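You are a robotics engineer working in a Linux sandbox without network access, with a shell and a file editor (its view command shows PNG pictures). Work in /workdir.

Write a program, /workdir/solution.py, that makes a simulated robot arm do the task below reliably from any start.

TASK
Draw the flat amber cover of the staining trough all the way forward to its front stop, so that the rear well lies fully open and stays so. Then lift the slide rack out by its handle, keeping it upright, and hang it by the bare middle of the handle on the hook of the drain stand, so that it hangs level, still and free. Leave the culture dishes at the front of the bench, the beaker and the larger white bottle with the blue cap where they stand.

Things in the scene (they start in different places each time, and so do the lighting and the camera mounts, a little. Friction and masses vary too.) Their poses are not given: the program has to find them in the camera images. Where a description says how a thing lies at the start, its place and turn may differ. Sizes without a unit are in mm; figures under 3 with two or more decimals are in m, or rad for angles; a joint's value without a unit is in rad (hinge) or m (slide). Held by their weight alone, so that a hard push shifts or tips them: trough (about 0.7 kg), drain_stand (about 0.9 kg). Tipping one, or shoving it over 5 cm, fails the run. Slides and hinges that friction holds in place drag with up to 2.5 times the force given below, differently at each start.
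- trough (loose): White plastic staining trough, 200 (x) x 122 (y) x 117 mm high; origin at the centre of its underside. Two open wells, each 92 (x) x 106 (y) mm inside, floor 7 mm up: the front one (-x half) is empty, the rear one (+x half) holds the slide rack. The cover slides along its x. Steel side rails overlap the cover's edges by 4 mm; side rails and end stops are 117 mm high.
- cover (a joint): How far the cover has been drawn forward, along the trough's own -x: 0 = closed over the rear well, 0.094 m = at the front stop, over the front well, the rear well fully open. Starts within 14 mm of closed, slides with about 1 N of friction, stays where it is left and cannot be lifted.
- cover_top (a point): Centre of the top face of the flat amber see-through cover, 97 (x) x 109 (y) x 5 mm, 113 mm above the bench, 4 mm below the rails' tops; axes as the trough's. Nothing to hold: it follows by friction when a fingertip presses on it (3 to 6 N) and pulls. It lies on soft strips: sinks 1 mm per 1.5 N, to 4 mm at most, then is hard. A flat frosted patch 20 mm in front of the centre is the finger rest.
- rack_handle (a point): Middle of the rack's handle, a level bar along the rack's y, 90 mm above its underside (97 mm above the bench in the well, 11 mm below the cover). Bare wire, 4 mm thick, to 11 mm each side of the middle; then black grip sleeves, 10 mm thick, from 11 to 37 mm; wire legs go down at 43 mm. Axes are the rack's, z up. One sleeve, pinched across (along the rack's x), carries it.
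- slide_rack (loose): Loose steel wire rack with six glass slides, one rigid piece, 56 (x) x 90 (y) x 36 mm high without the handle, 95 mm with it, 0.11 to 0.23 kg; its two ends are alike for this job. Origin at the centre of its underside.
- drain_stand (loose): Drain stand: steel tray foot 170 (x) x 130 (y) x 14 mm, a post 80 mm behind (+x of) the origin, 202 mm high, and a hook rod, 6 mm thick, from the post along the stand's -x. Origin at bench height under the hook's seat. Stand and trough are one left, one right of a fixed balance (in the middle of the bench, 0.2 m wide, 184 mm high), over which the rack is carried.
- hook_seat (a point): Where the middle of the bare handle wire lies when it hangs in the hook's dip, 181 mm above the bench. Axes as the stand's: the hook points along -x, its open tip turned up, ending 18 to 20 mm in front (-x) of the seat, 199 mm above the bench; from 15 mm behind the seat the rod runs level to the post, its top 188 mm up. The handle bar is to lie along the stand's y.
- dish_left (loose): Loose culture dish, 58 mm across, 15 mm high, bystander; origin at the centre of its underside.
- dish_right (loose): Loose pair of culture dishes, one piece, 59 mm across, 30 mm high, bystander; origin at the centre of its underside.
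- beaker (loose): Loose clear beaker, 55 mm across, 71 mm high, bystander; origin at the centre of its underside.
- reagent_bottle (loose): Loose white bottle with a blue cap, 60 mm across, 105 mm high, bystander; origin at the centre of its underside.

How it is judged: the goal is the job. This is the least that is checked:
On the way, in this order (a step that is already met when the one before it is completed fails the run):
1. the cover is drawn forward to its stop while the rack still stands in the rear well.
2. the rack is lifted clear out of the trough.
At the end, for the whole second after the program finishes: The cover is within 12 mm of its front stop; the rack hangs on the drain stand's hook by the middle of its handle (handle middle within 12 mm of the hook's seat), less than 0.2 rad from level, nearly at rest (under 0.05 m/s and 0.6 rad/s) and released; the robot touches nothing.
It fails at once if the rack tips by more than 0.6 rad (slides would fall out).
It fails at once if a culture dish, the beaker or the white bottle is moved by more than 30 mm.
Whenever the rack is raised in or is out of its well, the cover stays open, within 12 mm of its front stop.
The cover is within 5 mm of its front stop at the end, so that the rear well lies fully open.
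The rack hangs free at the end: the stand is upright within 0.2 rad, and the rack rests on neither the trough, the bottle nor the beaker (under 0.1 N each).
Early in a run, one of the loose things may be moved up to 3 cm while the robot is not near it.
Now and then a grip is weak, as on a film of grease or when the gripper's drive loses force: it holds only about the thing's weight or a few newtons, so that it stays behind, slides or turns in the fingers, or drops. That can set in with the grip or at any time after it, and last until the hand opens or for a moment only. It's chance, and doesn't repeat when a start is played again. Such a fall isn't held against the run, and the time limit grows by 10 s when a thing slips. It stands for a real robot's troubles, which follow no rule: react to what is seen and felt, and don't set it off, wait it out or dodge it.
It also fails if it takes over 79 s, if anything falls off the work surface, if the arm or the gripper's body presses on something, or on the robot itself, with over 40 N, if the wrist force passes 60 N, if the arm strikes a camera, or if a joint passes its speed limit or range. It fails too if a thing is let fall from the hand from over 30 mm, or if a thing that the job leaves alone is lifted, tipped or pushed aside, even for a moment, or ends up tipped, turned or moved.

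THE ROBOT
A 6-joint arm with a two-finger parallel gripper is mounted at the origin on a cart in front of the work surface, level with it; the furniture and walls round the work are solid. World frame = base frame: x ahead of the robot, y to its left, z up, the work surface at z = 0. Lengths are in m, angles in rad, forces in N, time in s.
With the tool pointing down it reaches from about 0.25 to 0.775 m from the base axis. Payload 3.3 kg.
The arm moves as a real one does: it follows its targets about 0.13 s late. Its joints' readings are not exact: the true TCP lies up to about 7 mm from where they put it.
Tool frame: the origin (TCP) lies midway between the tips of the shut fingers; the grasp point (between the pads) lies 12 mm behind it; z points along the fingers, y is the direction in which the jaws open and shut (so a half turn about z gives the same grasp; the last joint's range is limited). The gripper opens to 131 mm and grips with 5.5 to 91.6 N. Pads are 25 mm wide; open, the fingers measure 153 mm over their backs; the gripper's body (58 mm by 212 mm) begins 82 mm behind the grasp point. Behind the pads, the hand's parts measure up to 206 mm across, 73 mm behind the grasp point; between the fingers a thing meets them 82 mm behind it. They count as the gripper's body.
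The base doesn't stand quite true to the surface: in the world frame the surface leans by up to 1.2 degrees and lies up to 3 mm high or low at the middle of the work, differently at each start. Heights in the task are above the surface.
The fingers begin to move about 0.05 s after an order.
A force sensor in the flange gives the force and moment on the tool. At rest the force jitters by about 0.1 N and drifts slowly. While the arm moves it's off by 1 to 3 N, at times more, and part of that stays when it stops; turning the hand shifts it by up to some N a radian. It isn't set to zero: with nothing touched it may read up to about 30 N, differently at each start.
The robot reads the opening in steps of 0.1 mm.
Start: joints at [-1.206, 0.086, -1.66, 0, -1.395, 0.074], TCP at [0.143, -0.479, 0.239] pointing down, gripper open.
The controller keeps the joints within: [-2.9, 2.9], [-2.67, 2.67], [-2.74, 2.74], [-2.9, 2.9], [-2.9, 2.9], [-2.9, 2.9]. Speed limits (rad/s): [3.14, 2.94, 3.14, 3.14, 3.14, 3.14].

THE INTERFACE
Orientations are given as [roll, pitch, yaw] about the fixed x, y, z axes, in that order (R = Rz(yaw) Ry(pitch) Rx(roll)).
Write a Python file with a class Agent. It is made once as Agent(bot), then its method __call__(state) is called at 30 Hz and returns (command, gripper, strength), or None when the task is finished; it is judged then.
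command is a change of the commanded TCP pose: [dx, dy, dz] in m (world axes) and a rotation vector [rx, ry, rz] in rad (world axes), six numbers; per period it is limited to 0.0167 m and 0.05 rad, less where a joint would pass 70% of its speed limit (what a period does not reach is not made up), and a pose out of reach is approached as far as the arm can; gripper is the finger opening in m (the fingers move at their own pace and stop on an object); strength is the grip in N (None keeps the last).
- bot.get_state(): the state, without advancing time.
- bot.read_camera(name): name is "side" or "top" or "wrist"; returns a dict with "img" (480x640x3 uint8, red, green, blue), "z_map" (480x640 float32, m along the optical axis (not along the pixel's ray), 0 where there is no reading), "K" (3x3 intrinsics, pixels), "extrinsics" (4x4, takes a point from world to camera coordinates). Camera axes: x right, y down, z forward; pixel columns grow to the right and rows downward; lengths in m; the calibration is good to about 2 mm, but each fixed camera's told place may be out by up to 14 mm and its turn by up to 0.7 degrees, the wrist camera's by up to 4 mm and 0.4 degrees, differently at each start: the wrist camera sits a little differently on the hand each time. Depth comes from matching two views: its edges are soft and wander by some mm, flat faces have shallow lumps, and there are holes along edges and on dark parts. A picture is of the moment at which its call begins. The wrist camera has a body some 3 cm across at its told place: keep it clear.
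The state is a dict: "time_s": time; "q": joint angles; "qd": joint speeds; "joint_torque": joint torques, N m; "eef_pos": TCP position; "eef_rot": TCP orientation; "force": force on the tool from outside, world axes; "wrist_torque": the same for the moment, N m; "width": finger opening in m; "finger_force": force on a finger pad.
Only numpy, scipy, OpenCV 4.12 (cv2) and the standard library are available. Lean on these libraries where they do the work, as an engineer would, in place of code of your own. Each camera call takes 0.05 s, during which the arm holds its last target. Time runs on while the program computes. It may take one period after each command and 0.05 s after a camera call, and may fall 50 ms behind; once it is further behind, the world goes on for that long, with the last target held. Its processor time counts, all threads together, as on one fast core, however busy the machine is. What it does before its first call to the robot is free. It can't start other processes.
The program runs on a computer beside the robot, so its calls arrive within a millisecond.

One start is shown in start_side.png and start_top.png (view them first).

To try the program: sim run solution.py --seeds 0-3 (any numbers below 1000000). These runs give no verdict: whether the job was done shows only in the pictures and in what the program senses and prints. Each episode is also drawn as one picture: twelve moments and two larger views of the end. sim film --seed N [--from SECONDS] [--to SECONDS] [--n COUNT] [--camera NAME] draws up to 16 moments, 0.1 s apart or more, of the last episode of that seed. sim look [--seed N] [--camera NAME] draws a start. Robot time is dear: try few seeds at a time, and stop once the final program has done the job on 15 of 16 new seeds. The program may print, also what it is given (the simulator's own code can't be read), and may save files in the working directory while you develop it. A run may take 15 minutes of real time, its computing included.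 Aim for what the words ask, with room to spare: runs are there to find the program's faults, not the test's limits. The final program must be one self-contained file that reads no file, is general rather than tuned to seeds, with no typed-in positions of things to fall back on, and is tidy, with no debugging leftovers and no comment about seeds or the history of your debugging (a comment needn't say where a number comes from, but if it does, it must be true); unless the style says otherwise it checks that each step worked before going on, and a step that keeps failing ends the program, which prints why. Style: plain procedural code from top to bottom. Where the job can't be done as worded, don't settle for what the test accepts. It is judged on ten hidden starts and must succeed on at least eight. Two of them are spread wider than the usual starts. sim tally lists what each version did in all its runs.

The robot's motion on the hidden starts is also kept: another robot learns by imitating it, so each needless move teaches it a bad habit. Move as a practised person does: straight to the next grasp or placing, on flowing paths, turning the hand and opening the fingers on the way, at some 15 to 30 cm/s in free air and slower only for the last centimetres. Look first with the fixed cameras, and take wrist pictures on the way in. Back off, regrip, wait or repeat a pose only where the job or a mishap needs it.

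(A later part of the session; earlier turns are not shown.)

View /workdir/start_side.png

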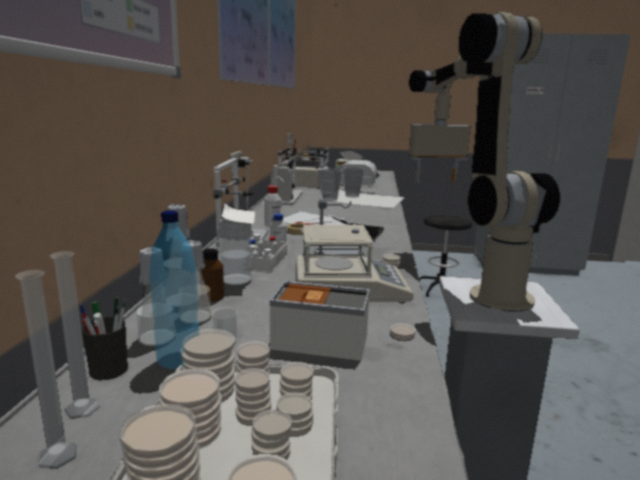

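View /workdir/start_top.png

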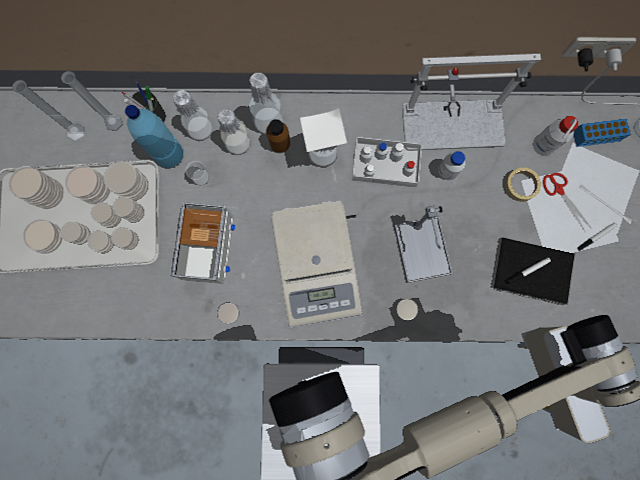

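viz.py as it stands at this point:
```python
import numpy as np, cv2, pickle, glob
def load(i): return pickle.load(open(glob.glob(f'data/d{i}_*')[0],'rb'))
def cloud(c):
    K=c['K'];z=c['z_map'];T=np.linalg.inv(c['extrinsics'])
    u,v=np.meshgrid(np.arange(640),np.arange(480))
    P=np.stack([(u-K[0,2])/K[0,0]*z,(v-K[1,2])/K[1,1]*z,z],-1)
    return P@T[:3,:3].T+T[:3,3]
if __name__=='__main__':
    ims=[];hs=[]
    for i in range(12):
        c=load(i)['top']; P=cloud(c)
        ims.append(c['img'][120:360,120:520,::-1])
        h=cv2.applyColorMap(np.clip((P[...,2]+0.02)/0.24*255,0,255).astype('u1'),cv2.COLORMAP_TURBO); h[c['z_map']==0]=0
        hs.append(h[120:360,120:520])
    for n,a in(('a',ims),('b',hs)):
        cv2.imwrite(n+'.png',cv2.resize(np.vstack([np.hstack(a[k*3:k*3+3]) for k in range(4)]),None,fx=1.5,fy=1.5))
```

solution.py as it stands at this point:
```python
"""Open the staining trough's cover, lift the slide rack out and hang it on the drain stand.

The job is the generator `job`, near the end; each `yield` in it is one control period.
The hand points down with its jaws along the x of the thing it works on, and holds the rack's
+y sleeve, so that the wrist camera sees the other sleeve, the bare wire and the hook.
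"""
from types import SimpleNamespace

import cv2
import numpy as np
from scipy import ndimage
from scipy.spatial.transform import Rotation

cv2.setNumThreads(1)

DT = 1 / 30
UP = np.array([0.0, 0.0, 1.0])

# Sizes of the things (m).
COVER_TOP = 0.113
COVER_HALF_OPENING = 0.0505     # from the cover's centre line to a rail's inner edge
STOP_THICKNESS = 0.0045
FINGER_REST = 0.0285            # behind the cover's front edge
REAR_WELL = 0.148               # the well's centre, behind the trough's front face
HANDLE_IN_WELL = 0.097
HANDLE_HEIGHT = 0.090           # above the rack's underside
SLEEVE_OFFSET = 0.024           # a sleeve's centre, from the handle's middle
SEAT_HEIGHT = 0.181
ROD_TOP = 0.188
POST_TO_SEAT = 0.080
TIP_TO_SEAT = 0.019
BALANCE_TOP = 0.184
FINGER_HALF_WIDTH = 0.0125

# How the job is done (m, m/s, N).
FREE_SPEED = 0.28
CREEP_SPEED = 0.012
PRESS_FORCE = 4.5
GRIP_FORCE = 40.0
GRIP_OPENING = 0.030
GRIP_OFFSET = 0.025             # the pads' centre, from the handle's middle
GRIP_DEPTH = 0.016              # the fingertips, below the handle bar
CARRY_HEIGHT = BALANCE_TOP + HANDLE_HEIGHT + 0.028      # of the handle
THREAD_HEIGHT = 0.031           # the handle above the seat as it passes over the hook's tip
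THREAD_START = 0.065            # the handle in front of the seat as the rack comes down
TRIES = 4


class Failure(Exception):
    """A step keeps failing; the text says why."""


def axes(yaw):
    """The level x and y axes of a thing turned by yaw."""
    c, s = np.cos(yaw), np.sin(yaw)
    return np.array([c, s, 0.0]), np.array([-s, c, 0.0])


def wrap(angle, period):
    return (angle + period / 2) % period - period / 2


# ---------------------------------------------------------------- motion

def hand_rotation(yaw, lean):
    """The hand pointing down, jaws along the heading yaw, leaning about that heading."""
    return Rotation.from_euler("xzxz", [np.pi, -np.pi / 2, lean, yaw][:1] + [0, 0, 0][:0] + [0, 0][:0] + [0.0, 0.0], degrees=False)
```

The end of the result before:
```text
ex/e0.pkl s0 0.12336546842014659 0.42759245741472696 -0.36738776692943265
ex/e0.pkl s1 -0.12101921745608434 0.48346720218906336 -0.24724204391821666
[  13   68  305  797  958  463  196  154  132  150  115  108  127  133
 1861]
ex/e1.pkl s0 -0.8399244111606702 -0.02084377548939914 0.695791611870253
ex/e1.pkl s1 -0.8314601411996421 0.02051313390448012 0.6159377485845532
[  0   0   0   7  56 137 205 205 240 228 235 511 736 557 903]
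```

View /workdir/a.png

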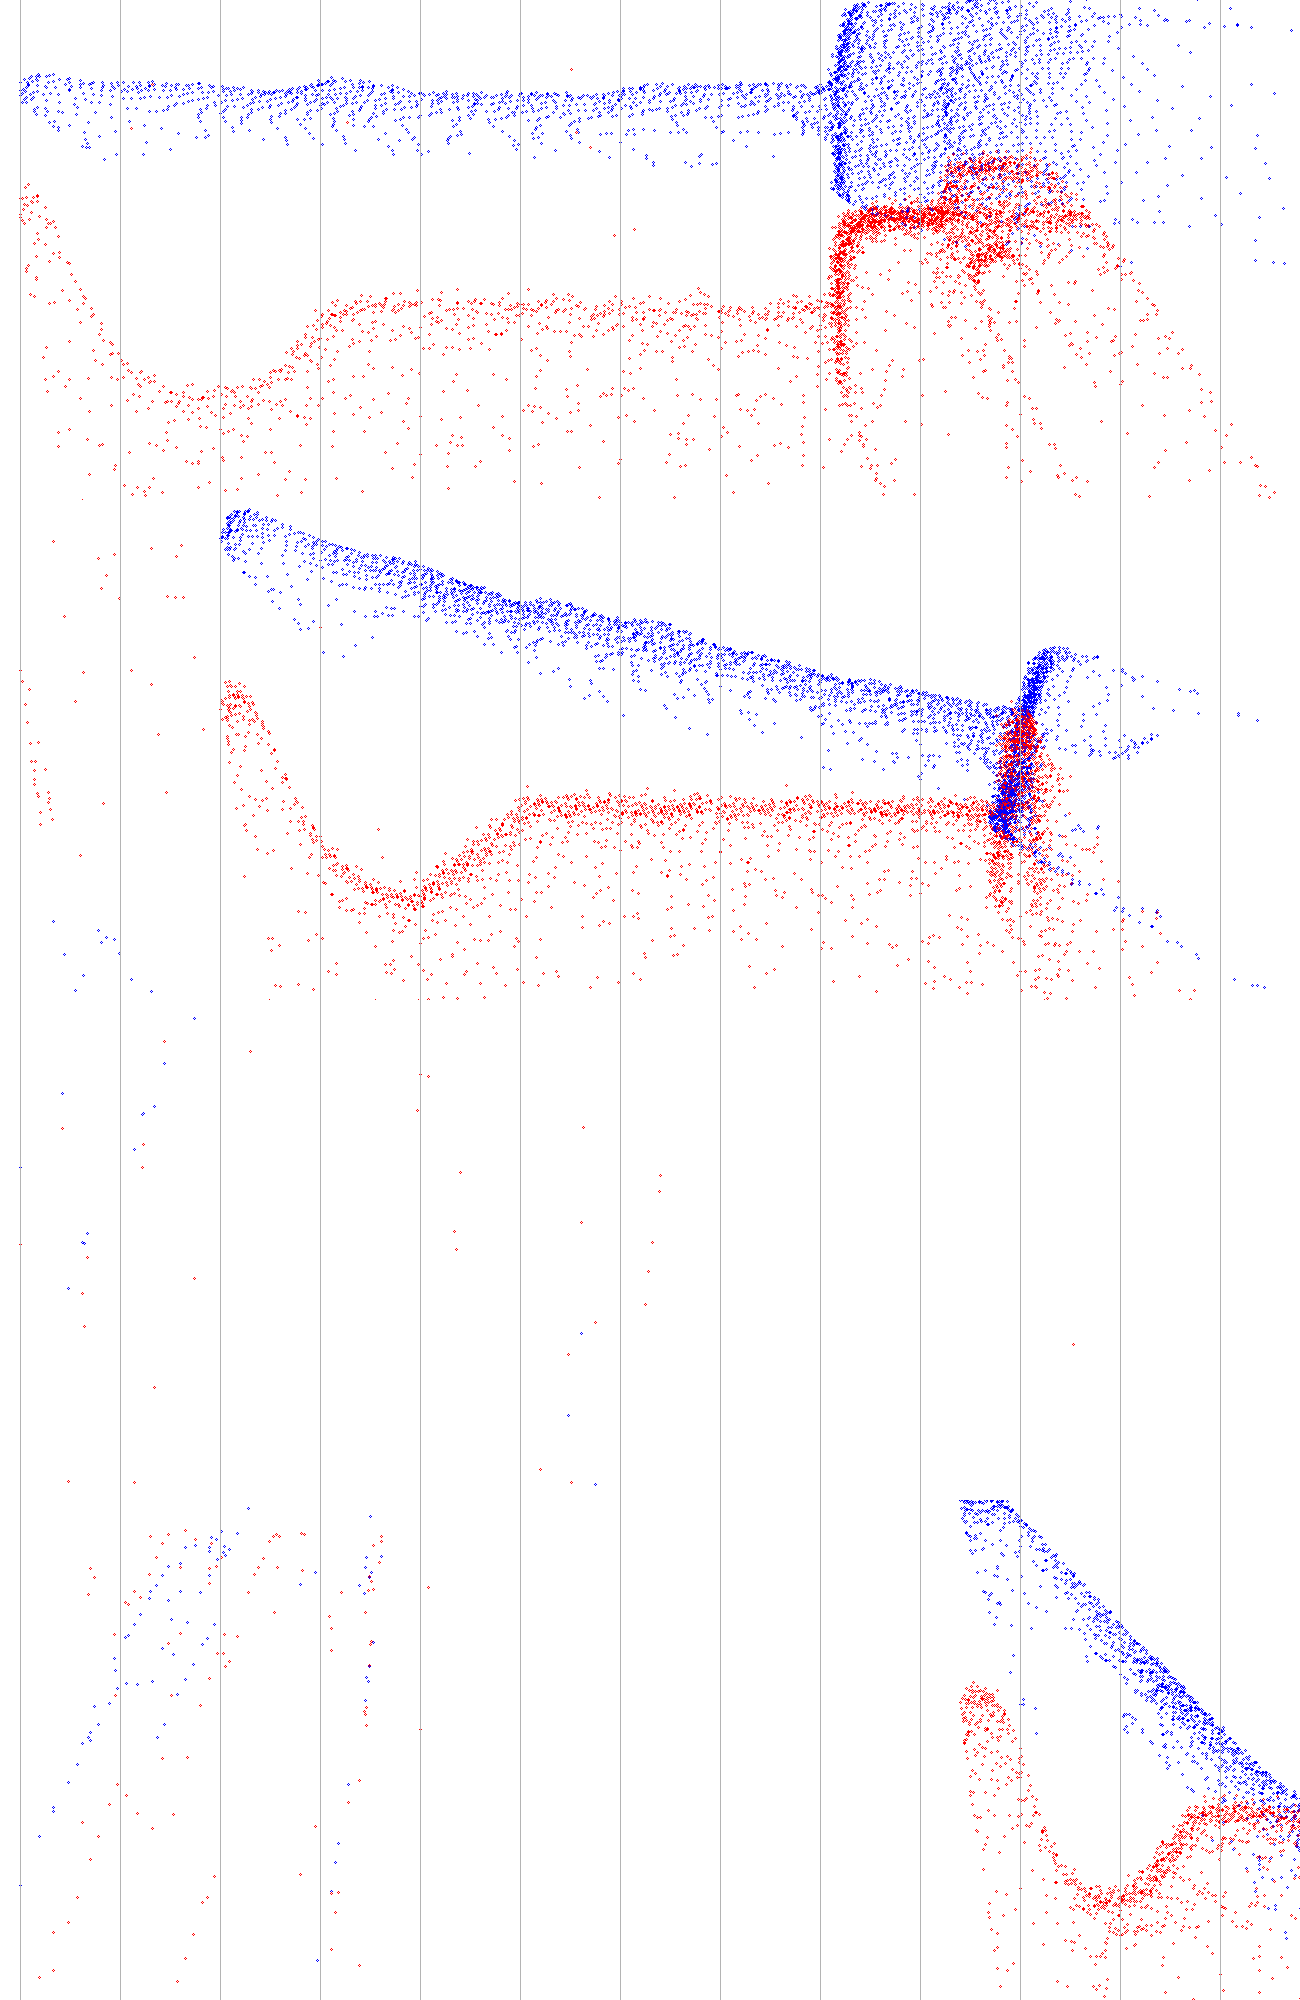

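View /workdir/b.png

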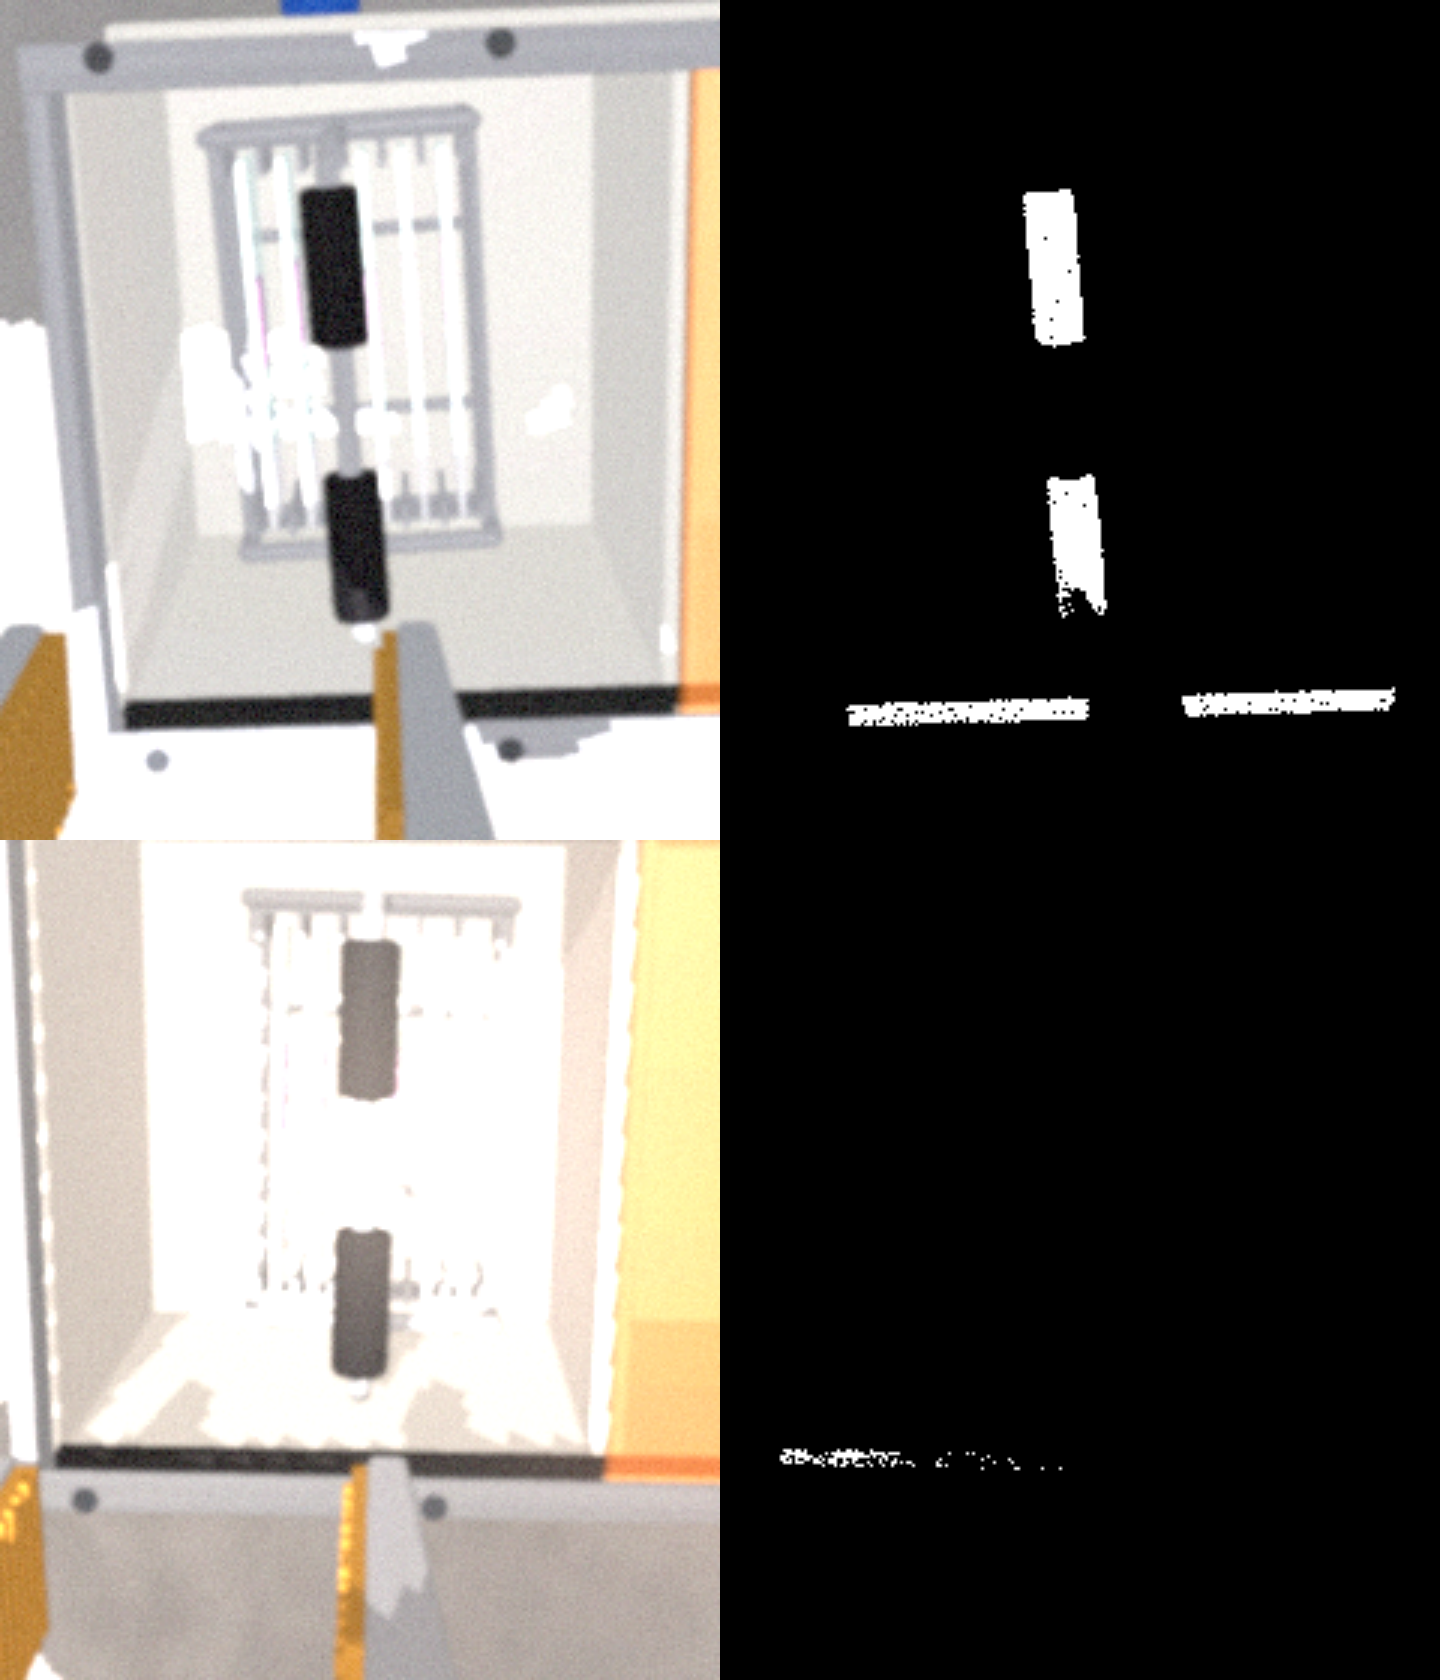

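```bash
cd /workdir; cat > solution.py <<'E'
"""Open the staining trough's cover, lift the slide rack out and hang it on the drain stand.

The job is the generator `job` near the end; every `yield` under it is one control period.
The hand points down with its jaws along the x of the thing it works on. It holds the rack by
the sleeve farther from the wrist camera, which thus sees the other sleeve and the hook together.
"""
from itertools import combinations
from types import SimpleNamespace

import cv2
import numpy as np
from scipy import ndimage
from scipy.optimize import least_squares
from scipy.spatial import cKDTree
from scipy.spatial.transform import Rotation

cv2.setNumThreads(1)

DT = 1 / 30
UP = np.array([0.0, 0.0, 1.0])
HAND_DOWN = Rotation.from_euler("xyz", [np.pi, 0, -np.pi / 2])

# Sizes of the things (m).
COVER_TOP = 0.113
RAIL_INNER_EDGE = 0.0505        # from the trough's centre line
TROUGH_HALF_LENGTH = 0.100
STOP_THICKNESS = 0.0045
FINGER_REST = 0.0285            # behind the cover's front edge
REAR_WELL = 0.048               # the well's centre, behind the trough's
HANDLE_IN_WELL = 0.097
HANDLE_HEIGHT = 0.090           # above the rack's underside
SLEEVE_OFFSET = 0.024           # a sleeve's centre, from the handle's middle
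SLEEVE_RADIUS = 0.005
SEAT_HEIGHT = 0.181
ROD_TOP = 0.188
ROD_RADIUS = 0.003
POST_TO_SEAT = 0.080
TIP_TO_SEAT = 0.019
BALANCE_TOP = 0.184
BALANCE_ZONE = 0.15             # the balance stands within this of the bench's middle
FINGER_HALF_WIDTH = 0.0125
# The hook rod's axis from its tip towards the post, as (x, z) about the seat.
HOOK_AXIS = np.array([(-16.5, 15), (-14.5, 6), (-10.5, -1), (-5, -4.2), (0, -5),
                      (5, -4.2), (10, -1), (15, 4), (60, 4)]) / 1000

# How the job is done (m, m/s, N).
FREE_SPEED = 0.28
CREEP_SPEED = 0.012
PRESS_FORCE = 4.5
GRIP_FORCE = 40.0
GRIP_OPENING = 0.030
GRIP_OFFSET = 0.025             # the pads' centre, from the handle's middle
GRIP_DEPTH = 0.016              # the fingertips, below the handle bar
CARRY_HEIGHT = BALANCE_TOP + HANDLE_HEIGHT + 0.028      # of the handle
THREAD_HEIGHT = 0.031           # the handle above the seat as it passes over the hook's tip
THREAD_START = 0.068            # the handle in front of the seat as the rack comes down
TRIES = 4


class Failure(Exception):
    """The job cannot go on; the text says why."""


class Slip(Exception):
    """The rack is no longer held well enough to go on with this grip."""


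def axes(yaw):
    """The level x and y axes of a thing turned by yaw."""
    c, s = np.cos(yaw), np.sin(yaw)
    return np.array([c, s, 0.0]), np.array([-s, c, 0.0])


def wrap(angle, period):
    return (angle + period / 2) % period - period / 2


def at_height(point, bench, height):
    """The point moved up or down to the given height above the bench plane."""
    return np.array([point[0], point[1], bench @ [point[0], point[1], 1] + height])


# ------------------------------------------------------------------ motion
# A pose is [x, y, z, yaw, lean]: the jaws lie along the heading yaw, and the hand leans about it.
# Moves are queued as steps per period and add up where they overlap, which rounds the corners.

def hand_rotation(yaw, lean):
    return Rotation.from_euler("xz", [lean, yaw]) * HAND_DOWN


def goal(arm):
    return arm.pose + arm.steps.sum(axis=0)


def move(arm, position=None, yaw=None, lean=None, speed=FREE_SPEED, least=0.4):
    """Queue a smooth move on to a new goal, taking at least `least` seconds; returns its time."""
    old = goal(arm)
    new = np.r_[old[:3] if position is None else position,
                old[3] if yaw is None else yaw, old[4] if lean is None else lean]
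    change = new - old
    cruise = max(np.linalg.norm(change[:3]) / speed, np.linalg.norm(change[3:]) / 0.9)
    ramp = max(min(cruise, 0.55), least / 2)
    count = int(np.ceil((max(cruise, ramp) + ramp) / DT))
    t = (np.arange(count) + 0.5) * DT
    pace = np.sin(np.pi / 2 * np.minimum(np.minimum(t, t[::-1]) / ramp, 1)) ** 2
    arm.steps = np.pad(arm.steps, ((0, max(count - len(arm.steps), 0)), (0, 0)))
    arm.steps[:count] += np.outer(pace / pace.sum(), change)
    return count * DT


def halt(arm):
    """Drop the queued moves and brake."""
    arm.steps = np.outer([0.7, 0.4, 0.15], arm.steps[:1].sum(axis=0))


def tick(arm, nudge=0.0):
    """Spend one period on the queued moves, with an extra rise of `nudge`."""
    step = arm.steps[:1].sum(axis=0)
    step[2] += nudge
    arm.steps = arm.steps[1:]
    turn = hand_rotation(*(arm.pose + step)[3:]) * hand_rotation(*arm.pose[3:]).inv()
    arm.pose = arm.pose + step
    yield np.r_[step[:3], turn.as_rotvec()], arm.opening, GRIP_FORCE
    if arm.holding and arm.state["width"] < SLEEVE_RADIUS:
        raise Slip("the rack left the fingers")


def follow(arm, until_left=0.0):
    """Follow the queued moves until only `until_left` seconds of them remain."""
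    while len(arm.steps) * DT > until_left:
        yield from tick(arm)


def wait(arm, seconds):
    for _ in range(round(seconds / DT)):
        yield from tick(arm)


def creep_down(arm, floor, rise):
    """Sink slowly until the upward force grows by `rise`; returns the force before the touch,
    or None if the fingertips come down to the height `floor` untouched."""
    forces = []
    while arm.state["eef_pos"][2] > floor:
        planned = -arm.steps[:1, 2].sum()
        yield from tick(arm, -max(CREEP_SPEED * DT - planned, 0))
        forces.append(arm.state["force"][2])
        if len(forces) > 5:
            free = np.median(forces[-18:-3])
            if np.mean(forces[-2:]) - free > rise:
                return free
    return None


def hold_height(arm, height):
    """Take back the part of a descent that the lagging arm has not made yet."""
    arm.steps[:, 2] = 0
    yield from tick(arm, height - arm.pose[2])


# ------------------------------------------------------------------ seeing

def look(arm, camera="wrist"):
    """A picture with its points in the world, the bench plane, and heights above that plane."""
    state = arm.bot.get_state()
    shot = arm.bot.read_camera(camera)
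    hand = Rotation.from_euler("xyz", state["eef_rot"]).as_matrix()
    mount = np.linalg.inv(shot["extrinsics"])
    origin = mount[:3, 3] + (hand @ arm.camera_shift if camera == "wrist" else 0)
    depth = shot["z_map"]
    to_ray = (mount[:3, :3] @ np.linalg.inv(shot["K"])).astype(np.float32)
    rows, cols = np.ogrid[:depth.shape[0], :depth.shape[1]]
    rays = (cols[..., None].astype(np.float32) * to_ray[:, 0]
            + (rows[..., None].astype(np.float32) * to_ray[:, 1] + to_ray[:, 2]))
    points = rays * depth[..., None] + origin.astype(np.float32)

    low = points[::6, ::6].reshape(-1, 3)
    low = low[(abs(low[:, 2]) < 0.04) & (low[:, 0] > 0.28) & (low[:, 0] < 0.8)]
    bench = arm.bench
    if len(low) > 500:
        design = np.c_[low[:, :2], np.ones(len(low))]
        bench = np.array([0, 0, np.median(low[:, 2])])
        for band in (0.015, 0.008, 0.004, 0.003):
            near = abs(design @ bench - low[:, 2]) < band
            bench = np.linalg.lstsq(design[near], low[near, 2], rcond=None)[0]
    arm.bench = bench
    height = points @ np.float32([-bench[0], -bench[1], 1]) - np.float32(bench[2])
    height[depth == 0] = np.nan
    return SimpleNamespace(hsv=cv2.cvtColor(shot["img"], cv2.COLOR_RGB2HSV), depth=depth, rays=rays,
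                           origin=origin, focal=shot["K"][0, 0], points=points, bench=bench,
                           height=height, tcp=state["eef_pos"], hand=hand)


def on_level(view, mask, height):
    """Where the masked pixels' rays meet the level `height` above the bench."""
    normal = np.array([-view.bench[0], -view.bench[1], 1])
    rays = view.rays[mask]
    return view.origin + rays * ((view.bench[2] + height - normal @ view.origin) / (rays @ normal))[:, None]


def largest_blob(mask):
    count, labels, stats, _ = cv2.connectedComponentsWithStats(mask.astype(np.uint8))
    return labels == 1 + np.argmax(stats[1:, cv2.CC_STAT_AREA]) if count > 1 else mask


def amber(view):
    return cv2.inRange(view.hsv, (4, 85, 35), (26, 255, 255)) > 0


def rectangle(points):
    """Centre, heading of the long side, length and width of the level rectangle round points."""
    centre, (a, b), angle = cv2.minAreaRect(np.float32(points[:, :2] * 1000))
    return (np.r_[centre, 0] / 1000, np.radians(angle + (90 if b > a else 0)),
            max(a, b) / 1000, min(a, b) / 1000)


def edge(points, outward, along):
    """How far out the points' straight edge lies in the direction `outward`."""
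    strips = np.floor(points @ along / 0.004).astype(int)
    strips -= strips.min()
    return np.median(ndimage.maximum(points @ outward, strips, np.unique(strips)))


def calibrate_wrist(arm, view):
    """Correct the wrist camera's told place by where it sees the shut fingers."""
    near = (view.depth > 0) & (view.depth < np.linalg.norm(view.tcp - view.origin))
    local = (view.points[near] - view.tcp) @ view.hand
    pads = local[amber(view)[near] & (abs(local[:, 2] + 0.025) < 0.015)
                 & (abs(local[:, 1]) < 0.012) & (local[:, 0] > 0)]
    if len(pads) > 100:
        error = np.r_[np.median(pads[:, :2], axis=0) - [FINGER_HALF_WIDTH, 0], 0]
        arm.camera_shift = arm.camera_shift - error
        view.origin = view.origin - view.hand @ error
        view.points = view.points - np.float32(view.hand @ error)


def survey_trough(view):
    """The trough's rough place in the top picture."""
    level = (abs(view.height - COVER_TOP) < 0.02) & (view.points[..., 0] > 0.25)
    cover = largest_blob(level & amber(view))
    if cover.sum() < 400:
        return None
    labels, _ = ndimage.label(level)
    centre, yaw, length, _ = rectangle(view.points[labels == np.bincount(labels[cover]).argmax()])
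    if abs(length - 2 * TROUGH_HALF_LENGTH) > 0.03:
        return None
    return SimpleNamespace(centre=centre, yaw=wrap(yaw, np.pi))


def survey_stand(view, side):
    """The hook's rough place in the top picture, on the given side of the balance."""
    x, y = view.points[..., 0], view.points[..., 1]
    labels, _ = ndimage.label(view.height > 0.15)
    head = (abs(view.height - 0.197) < 0.015) & (x > 0.3) & (x < 0.74) & (side * y > BALANCE_ZONE)
    for label in np.argsort(-np.bincount(labels[head], minlength=1))[:5]:
        blob = labels == label
        if label and (blob & head).sum() > 8 and blob.sum() < 400 and view.height[blob].max() < 0.23:
            post = np.median(view.points[blob & head], axis=0)
            break
    else:
        return None
    # From this far the thin rod shows mostly as a streak without depth.
    spokes = (post - on_level(view, ~(view.height < 0.12), ROD_TOP))[:, :2]
    reach, heading = np.hypot(*spokes.T), np.arctan2(spokes[:, 1], spokes[:, 0])
    heading = heading[(reach > 0.04) & (reach < 0.1) & (abs(heading) < 0.9)]
    yaw = np.median(heading) if len(heading) > 10 else 0.0
    return SimpleNamespace(seat=at_height(post - POST_TO_SEAT * axes(yaw)[0], view.bench, SEAT_HEIGHT), yaw=yaw)


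def see_trough(view, rough):
    """The trough's pose in a wrist picture, and the gap between its cover and the front stop."""
    level = abs(view.height - COVER_TOP - 0.001) < 0.008
    unbroken = cv2.morphologyEx(np.uint8(level), cv2.MORPH_CLOSE, np.ones((5, 5), np.uint8))
    unbroken = cv2.dilate(unbroken, np.ones((9, 9), np.uint8)) > 0
    cover = largest_blob(amber(view) & unbroken & ~(view.height > COVER_TOP + 0.01))
    if cover.sum() < 5000:
        return None
    top = np.nanmedian(view.height[cover])
    outline = cover & (cv2.erode(np.uint8(cover), np.ones((3, 3), np.uint8)) == 0)
    rim = on_level(view, outline, top)
    yaw = rough.yaw + wrap(rectangle(rim)[1] - rough.yaw, np.pi / 2)
    ex, ey = axes(yaw)
    centre_y = RAIL_INNER_EDGE - edge(rim, -ey, ex)
    cover_front = -edge(rim, -ex, ey)
    walls = on_level(view, level, COVER_TOP + 0.004)
    ahead = cover_front - walls @ ex
    walls = walls[(abs(walls @ ey - centre_y) < 0.04) & (ahead > -0.02) & (ahead < 0.115)]
    if len(walls) < 200:
        return None
    front = -edge(walls, -ex, ey)
    centre = (front + TROUGH_HALF_LENGTH) * ex + centre_y * ey
    if np.linalg.norm((centre - rough.centre)[:2]) > 0.06:
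        return None
    rest = at_height((cover_front + FINGER_REST) * ex + centre_y * ey, view.bench, top)
    return SimpleNamespace(centre=centre, yaw=yaw, rest=rest, gap=cover_front - front - STOP_THICKNESS)


def see_sleeves(view):
    """Centres and axes of the dark raised blobs that have a grip sleeve's size, best first."""
    behind = cv2.dilate(view.depth, np.ones((41, 41), np.uint8))
    raised = view.depth < behind - 0.025
    value = cv2.blur(view.hsv[..., 2], (3, 3))
    found = []
    for limit in (30, 42, 56, 72, 90, 110):
        mask = cv2.morphologyEx(np.uint8(raised & (value < limit)), cv2.MORPH_OPEN, np.ones((5, 5), np.uint8))
        _, labels, stats, _ = cv2.connectedComponentsWithStats(mask)
        for label in np.flatnonzero((stats[:, 4] > 150) & (stats[:, 4] < 4000)):
            left, top, wide, high, area = stats[label]
            box = np.s_[top:top + high, left:left + wide]
            blob = labels[box] == label
            core = cv2.erode(np.uint8(blob), np.ones((5, 5), np.uint8), borderValue=0) > 0
            core &= view.depth[box] > 0
            if core.sum() < 20:
                continue
            depth = np.median(view.depth[box][core])
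            _, size, _ = cv2.minAreaRect(np.int32(np.argwhere(blob)))
            width, length = (np.sort(size) + 1) * depth / view.focal
            misfit = abs(length - 0.026) + abs(width - 2 * SLEEVE_RADIUS)
            if abs(length - 0.026) > 0.005 or abs(width - 0.010) > 0.0035 or area < 0.75 * np.prod(size):
                continue
            surface = view.points[box][core & (abs(view.depth[box] - depth) < 0.01)]
            axis = cv2.fitLine(surface, cv2.DIST_L2, 0, 1e-4, 1e-4)[:3, 0].astype(float)
            centre = view.origin + view.rays[box][blob].mean(axis=0) * (depth + 0.9 * SLEEVE_RADIUS)
            found.append((misfit, centre, axis))
    return [(centre, axis) for _, centre, axis in sorted(found, key=lambda item: item[0])]


def see_handle(view):
    """The handle of a rack that is not held: its middle, the rack's yaw and the bar's slope."""
    for (a, axis_a), (b, axis_b) in combinations(see_sleeves(view), 2):
        span = np.linalg.norm(b - a)
        if abs(span - 2 * SLEEVE_OFFSET) < 0.005 and min(abs(axis_a @ (b - a)), abs(axis_b @ (b - a))) > 0.93 * span:
            middle, bar = (a + b) / 2, (b - a) / span
            easy_yaw = np.arctan2(middle[1], middle[0]) + 0.35      # keeps the last joint in range
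            yaw = easy_yaw + wrap(np.arctan2(-bar[0], bar[1]) - easy_yaw, np.pi)
            return SimpleNamespace(middle=middle, yaw=yaw, slope=np.arcsin(bar[2] * np.sign(bar @ axes(yaw)[1])))
    return None


def see_held_handle(view):
    """The held handle's middle in the hand's frame, and the bar's slope, from the free sleeve."""
    for centre, axis in see_sleeves(view):
        x, y, z = (centre - view.tcp) @ view.hand
        if 0.025 < x < 0.065 and abs(y) < 0.008 and -0.035 < z < 0.04:
            bar = axis @ view.hand * [1, 0, 1]
            bar *= -np.sign(bar[0]) / np.linalg.norm(bar)
            return SimpleNamespace(middle=np.array([x, y, z]) + SLEEVE_OFFSET * bar,
                                   slope=np.arcsin(view.hand[2] @ bar))
    return None


def see_hook(view, rough):
    """The hook's seat and yaw in a wrist picture, from a fit of the rod's shape."""
    steps = cv2.morphologyEx(view.depth, cv2.MORPH_GRADIENT, np.ones((3, 3), np.uint8))
    points = view.points[(abs(view.height - 0.187) < 0.017) & (steps < 0.005)].astype(float)
    ex, ey = axes(rough.yaw)
    x, y = (points - rough.seat) @ ex, (points - rough.seat) @ ey
    keep = (abs(x - 0.015) < rough.doubt + 0.04) & (abs(y) < rough.doubt + 0.01)
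    local = (points - view.tcp) @ view.hand
    keep &= (abs(local[:, 1]) > 0.034) | (local[:, 2] < 0.028)     # not the carried rack's body
    points, x, y = points[keep], x[keep], y[keep]
    if len(points) < 80:
        return None

    # The rod is the longest narrow piece in plan; its front end gives the fit a start.
    cells = np.int32(np.c_[x - x.min(), y - y.min()] / 0.004)
    plan = np.zeros(cells.max(axis=0) + 1, np.uint8)
    plan[tuple(cells.T)] = 1
    pieces = cv2.connectedComponents(cv2.dilate(plan, np.ones((3, 1), np.uint8)))[1][tuple(cells.T)]
    rods = [points[(pieces == k) & (x < x[pieces == k].min() + 0.07)] for k in np.unique(pieces)]
    rods = [rod for rod in rods if len(rod) > 80 and rectangle(rod)[3] < 0.012]
    if not rods:
        return None
    rod = max(rods, key=lambda piece: rectangle(piece)[2])
    rod = rod[::len(rod) // 300 + 1]
    yaw = rough.yaw + wrap(rectangle(rod)[1] - rough.yaw, np.pi)
    ex, ey = axes(yaw)
    start = at_height(((rod @ ex).min() + TIP_TO_SEAT) * ex + np.median(rod @ ey) * ey, view.bench, SEAT_HEIGHT)

    dense = np.concatenate([np.linspace(a, b, int(np.linalg.norm(b - a) / 0.0003))
                            for a, b in zip(HOOK_AXIS, HOOK_AXIS[1:])])
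    tree = cKDTree(dense)

    def misfit(guess):
        along, across = axes(guess[3] / 30)
        offset = rod - guess[:3] / 1000
        in_plane = tree.query(np.c_[offset @ along, offset[:, 2]])[0]
        return (np.hypot(in_plane, offset @ across) - ROD_RADIUS) * 1000

    fit = least_squares(misfit, np.r_[(start - 0.002 * UP) * 1000, yaw * 30], loss="cauchy", f_scale=0.7, max_nfev=15)
    seat = fit.x[:3] / 1000
    if np.mean(abs(fit.fun) < 1.2) < 0.7 or abs(seat[2] - start[2]) > 0.008 or np.ptp(rod @ ex) < 0.04:
        return None
    return SimpleNamespace(seat=seat, yaw=fit.x[3] / 30, doubt=0.012)


def keep_looking(arm, see, what):
    """Take wrist pictures, while the queued moves go on, until `see` finds its thing in one."""
    for _ in range(TRIES + 2):
        found = see(look(arm))
        if found:
            return found
        yield from wait(arm, 0.2)
    raise Failure(f"cannot make out {what}")


# ------------------------------------------------------------------ the steps of the job

def reach_cover(arm, rough):
    """Travel to the trough with the fingers shut, and measure it on the way down."""
    arm.opening = 0.0
    above = at_height(rough.centre + 0.015 * axes(rough.yaw)[0], arm.bench, BALANCE_TOP + 0.055)
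    move(arm, above, rough.yaw)
    yield from follow(arm, 0.6)
    move(arm, above - 0.045 * UP, least=0.9)
    yield from follow(arm, 0.35)

    def see(view):
        calibrate_wrist(arm, view)
        return see_trough(view, rough)

    return (yield from keep_looking(arm, see, "the trough's cover"))


def draw_cover(arm, trough):
    """Press on the finger rest and pull until the cover is seen at its front stop."""
    for _ in range(TRIES):
        move(arm, trough.rest + 0.007 * UP, trough.yaw, speed=0.16, least=0.8)
        yield from follow(arm, 0.1)
        free = yield from creep_down(arm, trough.rest[2] - 0.010, rise=1.3)
        if free is None:
            raise Failure("the fingertips find no cover to press on")
        yield from hold_height(arm, arm.state["eef_pos"][2] - 0.0007)

        for _ in range(2):
            pull = -(trough.gap + 0.004) * axes(trough.yaw)[0]
            pull[2] = arm.bench[:2] @ pull[:2]
            seconds = move(arm, goal(arm)[:3] + pull, speed=0.08, least=0.6)
            for _ in range(round((seconds + 0.2) / DT)):
                excess = np.clip(arm.state["force"][2] - free - PRESS_FORCE, -3, 4)
                yield from tick(arm, 0.0016 * excess * DT)
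            trough = yield from keep_looking(arm, lambda view: see_trough(view, trough), "the drawn cover")
            if trough.gap < 0.002:
                return trough
        move(arm, goal(arm)[:3] + 0.015 * UP)
        yield from follow(arm)
    raise Failure(f"the cover stays {trough.gap * 1000:.0f} mm short of its front stop")


def grip_position(handle):
    return handle.middle + GRIP_OFFSET * axes(handle.yaw)[1] - GRIP_DEPTH * UP


def reach_well(arm, trough):
    """Leave the cover for the rear well, opening the fingers and finding the handle on the way."""
    ex, ey = axes(trough.yaw)
    rise = move(arm, goal(arm)[:3] + 0.033 * UP, least=0.6)
    yield from wait(arm, rise / 2)
    arm.opening = GRIP_OPENING
    above = trough.centre + REAR_WELL * ex + GRIP_OFFSET * ey
    move(arm, np.r_[above[:2], goal(arm)[2]], trough.yaw, speed=0.22)
    yield from follow(arm, 0.25)
    return (yield from keep_looking(arm, see_handle, "the rack's handle"))


def grip(arm, handle):
    """Come down over the far sleeve and pinch it."""
    target = grip_position(handle)
    move(arm, np.r_[target[:2], goal(arm)[2]], handle.yaw, 0.0, speed=0.2)
    yield from follow(arm, 0.3)
    move(arm, target, speed=0.15, least=0.8)
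    yield from follow(arm)
    yield from wait(arm, 0.1)
    arm.opening = 0.0
    yield from wait(arm, 0.4)
    if abs(arm.state["width"] - 2 * SLEEVE_RADIUS) > 0.004:
        raise Slip(f"the fingers closed to {arm.state['width'] * 1000:.0f} mm, not on the sleeve")
    arm.holding = True
    arm.held = np.array([GRIP_OFFSET, 0, -GRIP_DEPTH])


def move_handle(arm, place, yaw, **pace):
    """Queue a move that brings the held handle's middle to `place`."""
    return move(arm, place - hand_rotation(yaw, goal(arm)[4]).apply(arm.held), yaw, **pace)


def check_hold(arm, view):
    """Update where the handle lies in the hand; lean the hand if the rack has turned in it."""
    seen = see_held_handle(view)
    if seen:
        arm.held = seen.middle
    return seen


def lift(arm, handle, trough):
    """Raise the rack to carrying height, squared between the rails if it stands in the well."""
    ex, ey = axes(trough.yaw)
    well = trough.centre + REAR_WELL * ex
    place, yaw = handle.middle, handle.yaw
    if np.linalg.norm((place - well)[:2]) < 0.035:
        place, yaw = np.r_[well[:2], place[2]], trough.yaw + round((yaw - trough.yaw) / np.pi) * np.pi
    move_handle(arm, place + 0.010 * UP, yaw, least=0.5)
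    yield from follow(arm, 0.25)
    top = at_height(place, arm.bench, max(CARRY_HEIGHT, place[2] + 0.025))
    move_handle(arm, top, yaw, speed=0.22)
    yield from wait(arm, 0.4)
    check_hold(arm, look(arm))
    yield from follow(arm, 0.5)
    check_hold(arm, look(arm))


def look_at_hook(arm, hook):
    """Measure the hook and the held handle in one picture."""
    def see(view):
        check_hold(arm, view)
        return see_hook(view, hook)

    return (yield from keep_looking(arm, see, "the stand's hook"))


def carry(arm, hook):
    """Carry the rack over the balance, bring it down in front of the hook and pass it over the tip."""
    def before(height):
        return hook.seat - THREAD_START * axes(hook.yaw)[0] + height * UP

    move_handle(arm, before(CARRY_HEIGHT - SEAT_HEIGHT), hook.yaw)
    yield from follow(arm, 0.25)
    hook = yield from look_at_hook(arm, hook)
    move_handle(arm, before(CARRY_HEIGHT - SEAT_HEIGHT), hook.yaw, speed=0.15)
    yield from follow(arm, 0.35)
    move_handle(arm, before(THREAD_HEIGHT), hook.yaw, speed=0.2)
    yield from follow(arm, 0.2)
    hook = yield from look_at_hook(arm, hook)
    move_handle(arm, hook.seat + THREAD_HEIGHT * UP, hook.yaw, speed=0.14)
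    yield from follow(arm, 0.1)
    return hook


def hang(arm, hook):
    """Lower the handle into the hook's dip until the hook bears it."""
    hook = yield from look_at_hook(arm, hook)
    move_handle(arm, hook.seat + 0.004 * UP, hook.yaw, least=0.7)
    yield from follow(arm, 0.1)
    yield from creep_down(arm, goal(arm)[2] - 0.009, rise=2.5)
    yield from hold_height(arm, arm.state["eef_pos"][2] + 0.0003)
    yield from wait(arm, 0.1)
    return hook


def let_go(arm, rise):
    """Open the fingers and draw them straight up."""
    arm.holding = False
    arm.opening = GRIP_OPENING
    yield from wait(arm, 0.3)
    move(arm, goal(arm)[:3] + rise * UP, speed=0.15)
    yield from follow(arm)


def job(arm):
    view = look(arm, "top")
    trough = survey_trough(view)
    if not trough:
        raise Failure("cannot find the trough")
    hook = survey_stand(view, -np.sign(trough.centre[1]))
    if not hook:
        raise Failure("cannot find the drain stand")
    hook.doubt = 0.055

    trough = yield from reach_cover(arm, trough)
    trough = yield from draw_cover(arm, trough)
    handle = yield from reach_well(arm, trough)
    for _ in range(TRIES):
        try:
            yield from grip(arm, handle)
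            yield from lift(arm, handle, trough)
            hook = yield from carry(arm, hook)
            hook = yield from hang(arm, hook)
            yield from let_go(arm, 0.05)
        except Slip as slip:
            print(f"{arm.state['time_s']:.1f} s: {slip}")
            halt(arm)
            yield from let_go(arm, 0.03)
        handle = yield from keep_looking(arm, see_handle, "the rack's handle")
        if np.linalg.norm(handle.middle - hook.seat) < 0.008 and abs(handle.slope) < 0.15:
            print("The cover is open and the rack hangs on the hook.")
            return
    raise Failure("the rack does not stay in the fingers or on the hook")


class Agent:
    def __init__(self, bot):
        state = bot.get_state()
        pose = np.r_[state["eef_pos"], state["eef_rot"][2] + np.pi / 2, 0.0]
        self.arm = SimpleNamespace(bot=bot, state=state, pose=pose, steps=np.zeros((0, 5)),
                                   opening=state["width"], holding=False, held=None,
                                   camera_shift=np.zeros(3), bench=np.zeros(3))
        self.job = job(self.arm)

    def __call__(self, state):
        self.arm.state = state
        try:
            return next(self.job, None)
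        except Failure as failure:
            print(f"Stopped: {failure}.")
            return None
E
cat > off.py <<'E'
import solution as S,numpy as np,pickle,time
from types import SimpleNamespace as NS
np.set_printoptions(precision=4,suppress=True,linewidth=200)
def view(st,c,cam='wrist',shift=np.zeros(3)):
    arm=NS(bot=NS(get_state=lambda:st,read_camera=lambda n:c),camera_shift=shift.copy(),bench=np.zeros(3))
    return arm,S.look(arm,cam)
def T(f,*a):
    t=time.process_time();r=f(*a);print('  ',f.__name__,'%.0fms'%((time.process_time()-t)*1e3),r if f is not view else '');return r
if __name__=='__main__':
    from viz import load
    for i in range(12):
        d=load(i);arm,v=view(d['state'],d['top'],'top');t=S.survey_trough(v);print(i,t,S.survey_stand(v,-np.sign(t.centre[1])))
    for f in('ex/e0.pkl','ex/e1.pkl'):
        log,p=pickle.load(open(f,'rb'))
        arm,v=T(view,*p['top'],'top');t=T(S.survey_trough,v);h=T(S.survey_stand,v,-np.sign(t.centre[1]));h.doubt=.055
        for n in('t0','t1','t2','t3'):
            arm,v=view(*p[n]);T(S.calibrate_wrist,arm,v);print(n,arm.camera_shift);T(S.see_trough,v,t)
        sh=arm.camera_shift
        for n in('h0','h1'): T(S.see_handle,view(*p[n],shift=sh)[1])
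        for n in('s0','s1'): T(S.see_hook,view(*p[n],shift=sh)[1],h)
E
OMP_NUM_THREADS=1 python3 off.py
```

```text
0 namespace(centre=array([0.4897, 0.2589, 0.    ]), yaw=np.float64(-0.3177055306665286)) namespace(seat=array([ 0.4931, -0.2958,  0.1779]), yaw=np.float64(0.10217787839414127))
1 namespace(centre=array([ 0.4983, -0.3035,  0.    ]), yaw=np.float64(0.2947468516726328)) namespace(seat=array([0.5081, 0.3512, 0.1777]), yaw=np.float64(-0.08659887984386293))
2 namespace(centre=array([ 0.4151, -0.2895,  0.    ]), yaw=np.float64(0.04667600935857141)) namespace(seat=array([0.4076, 0.3009, 0.1865]), yaw=np.float64(-0.22111522040698847))
3 namespace(centre=array([0.5082, 0.3355, 0.    ]), yaw=np.float64(-0.24671111548525104)) namespace(seat=array([ 0.5189, -0.2318,  0.1879]), yaw=np.float64(-0.38227353814826603))
4 namespace(centre=array([0.5223, 0.2752, 0.    ]), yaw=np.float64(-0.2844060301864504)) namespace(seat=array([ 0.4896, -0.3379,  0.178 ]), yaw=np.float64(-0.2841653515357968))
5 namespace(centre=array([ 0.4965, -0.38  ,  0.    ]), yaw=np.float64(-0.15711065850618944)) namespace(seat=array([0.5406, 0.2665, 0.1767]), yaw=np.float64(-0.2866965764703868))
6 namespace(centre=array([0.4493, 0.3507, 0.    ]), yaw=np.float64(-0.07244610429147968)) namespace(seat=array([ 0.4727, -0.2291,  0.1943]), yaw=np.float64(-0.06856460342095518))
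7 namespace(centre=array([ 0.4086, -0.262 ,  0.    ]), yaw=np.float64(-0.17924991612218122)) namespace(seat=array([0.4155, 0.3504, 0.1826]), yaw=np.float64(0.10658491766308396))
8 namespace(centre=array([ 0.5101, -0.2325,  0.    ]), yaw=np.float64(0.15976519761223917)) namespace(seat=array([0.5204, 0.3187, 0.1775]), yaw=np.float64(0.29024991156382846))
Traceback (most recent call last):
  File "/workdir/off.py", line 12, in <module>
    d=load(i);arm,v=view(d['state'],d['top'],'top');t=S.survey_trough(v);print(i,t,S.survey_stand(v,-np.sign(t.centre[1])))
                                                                                                             ^^^^^^^^
AttributeError: 'NoneType' object has no attribute 'centre'
```

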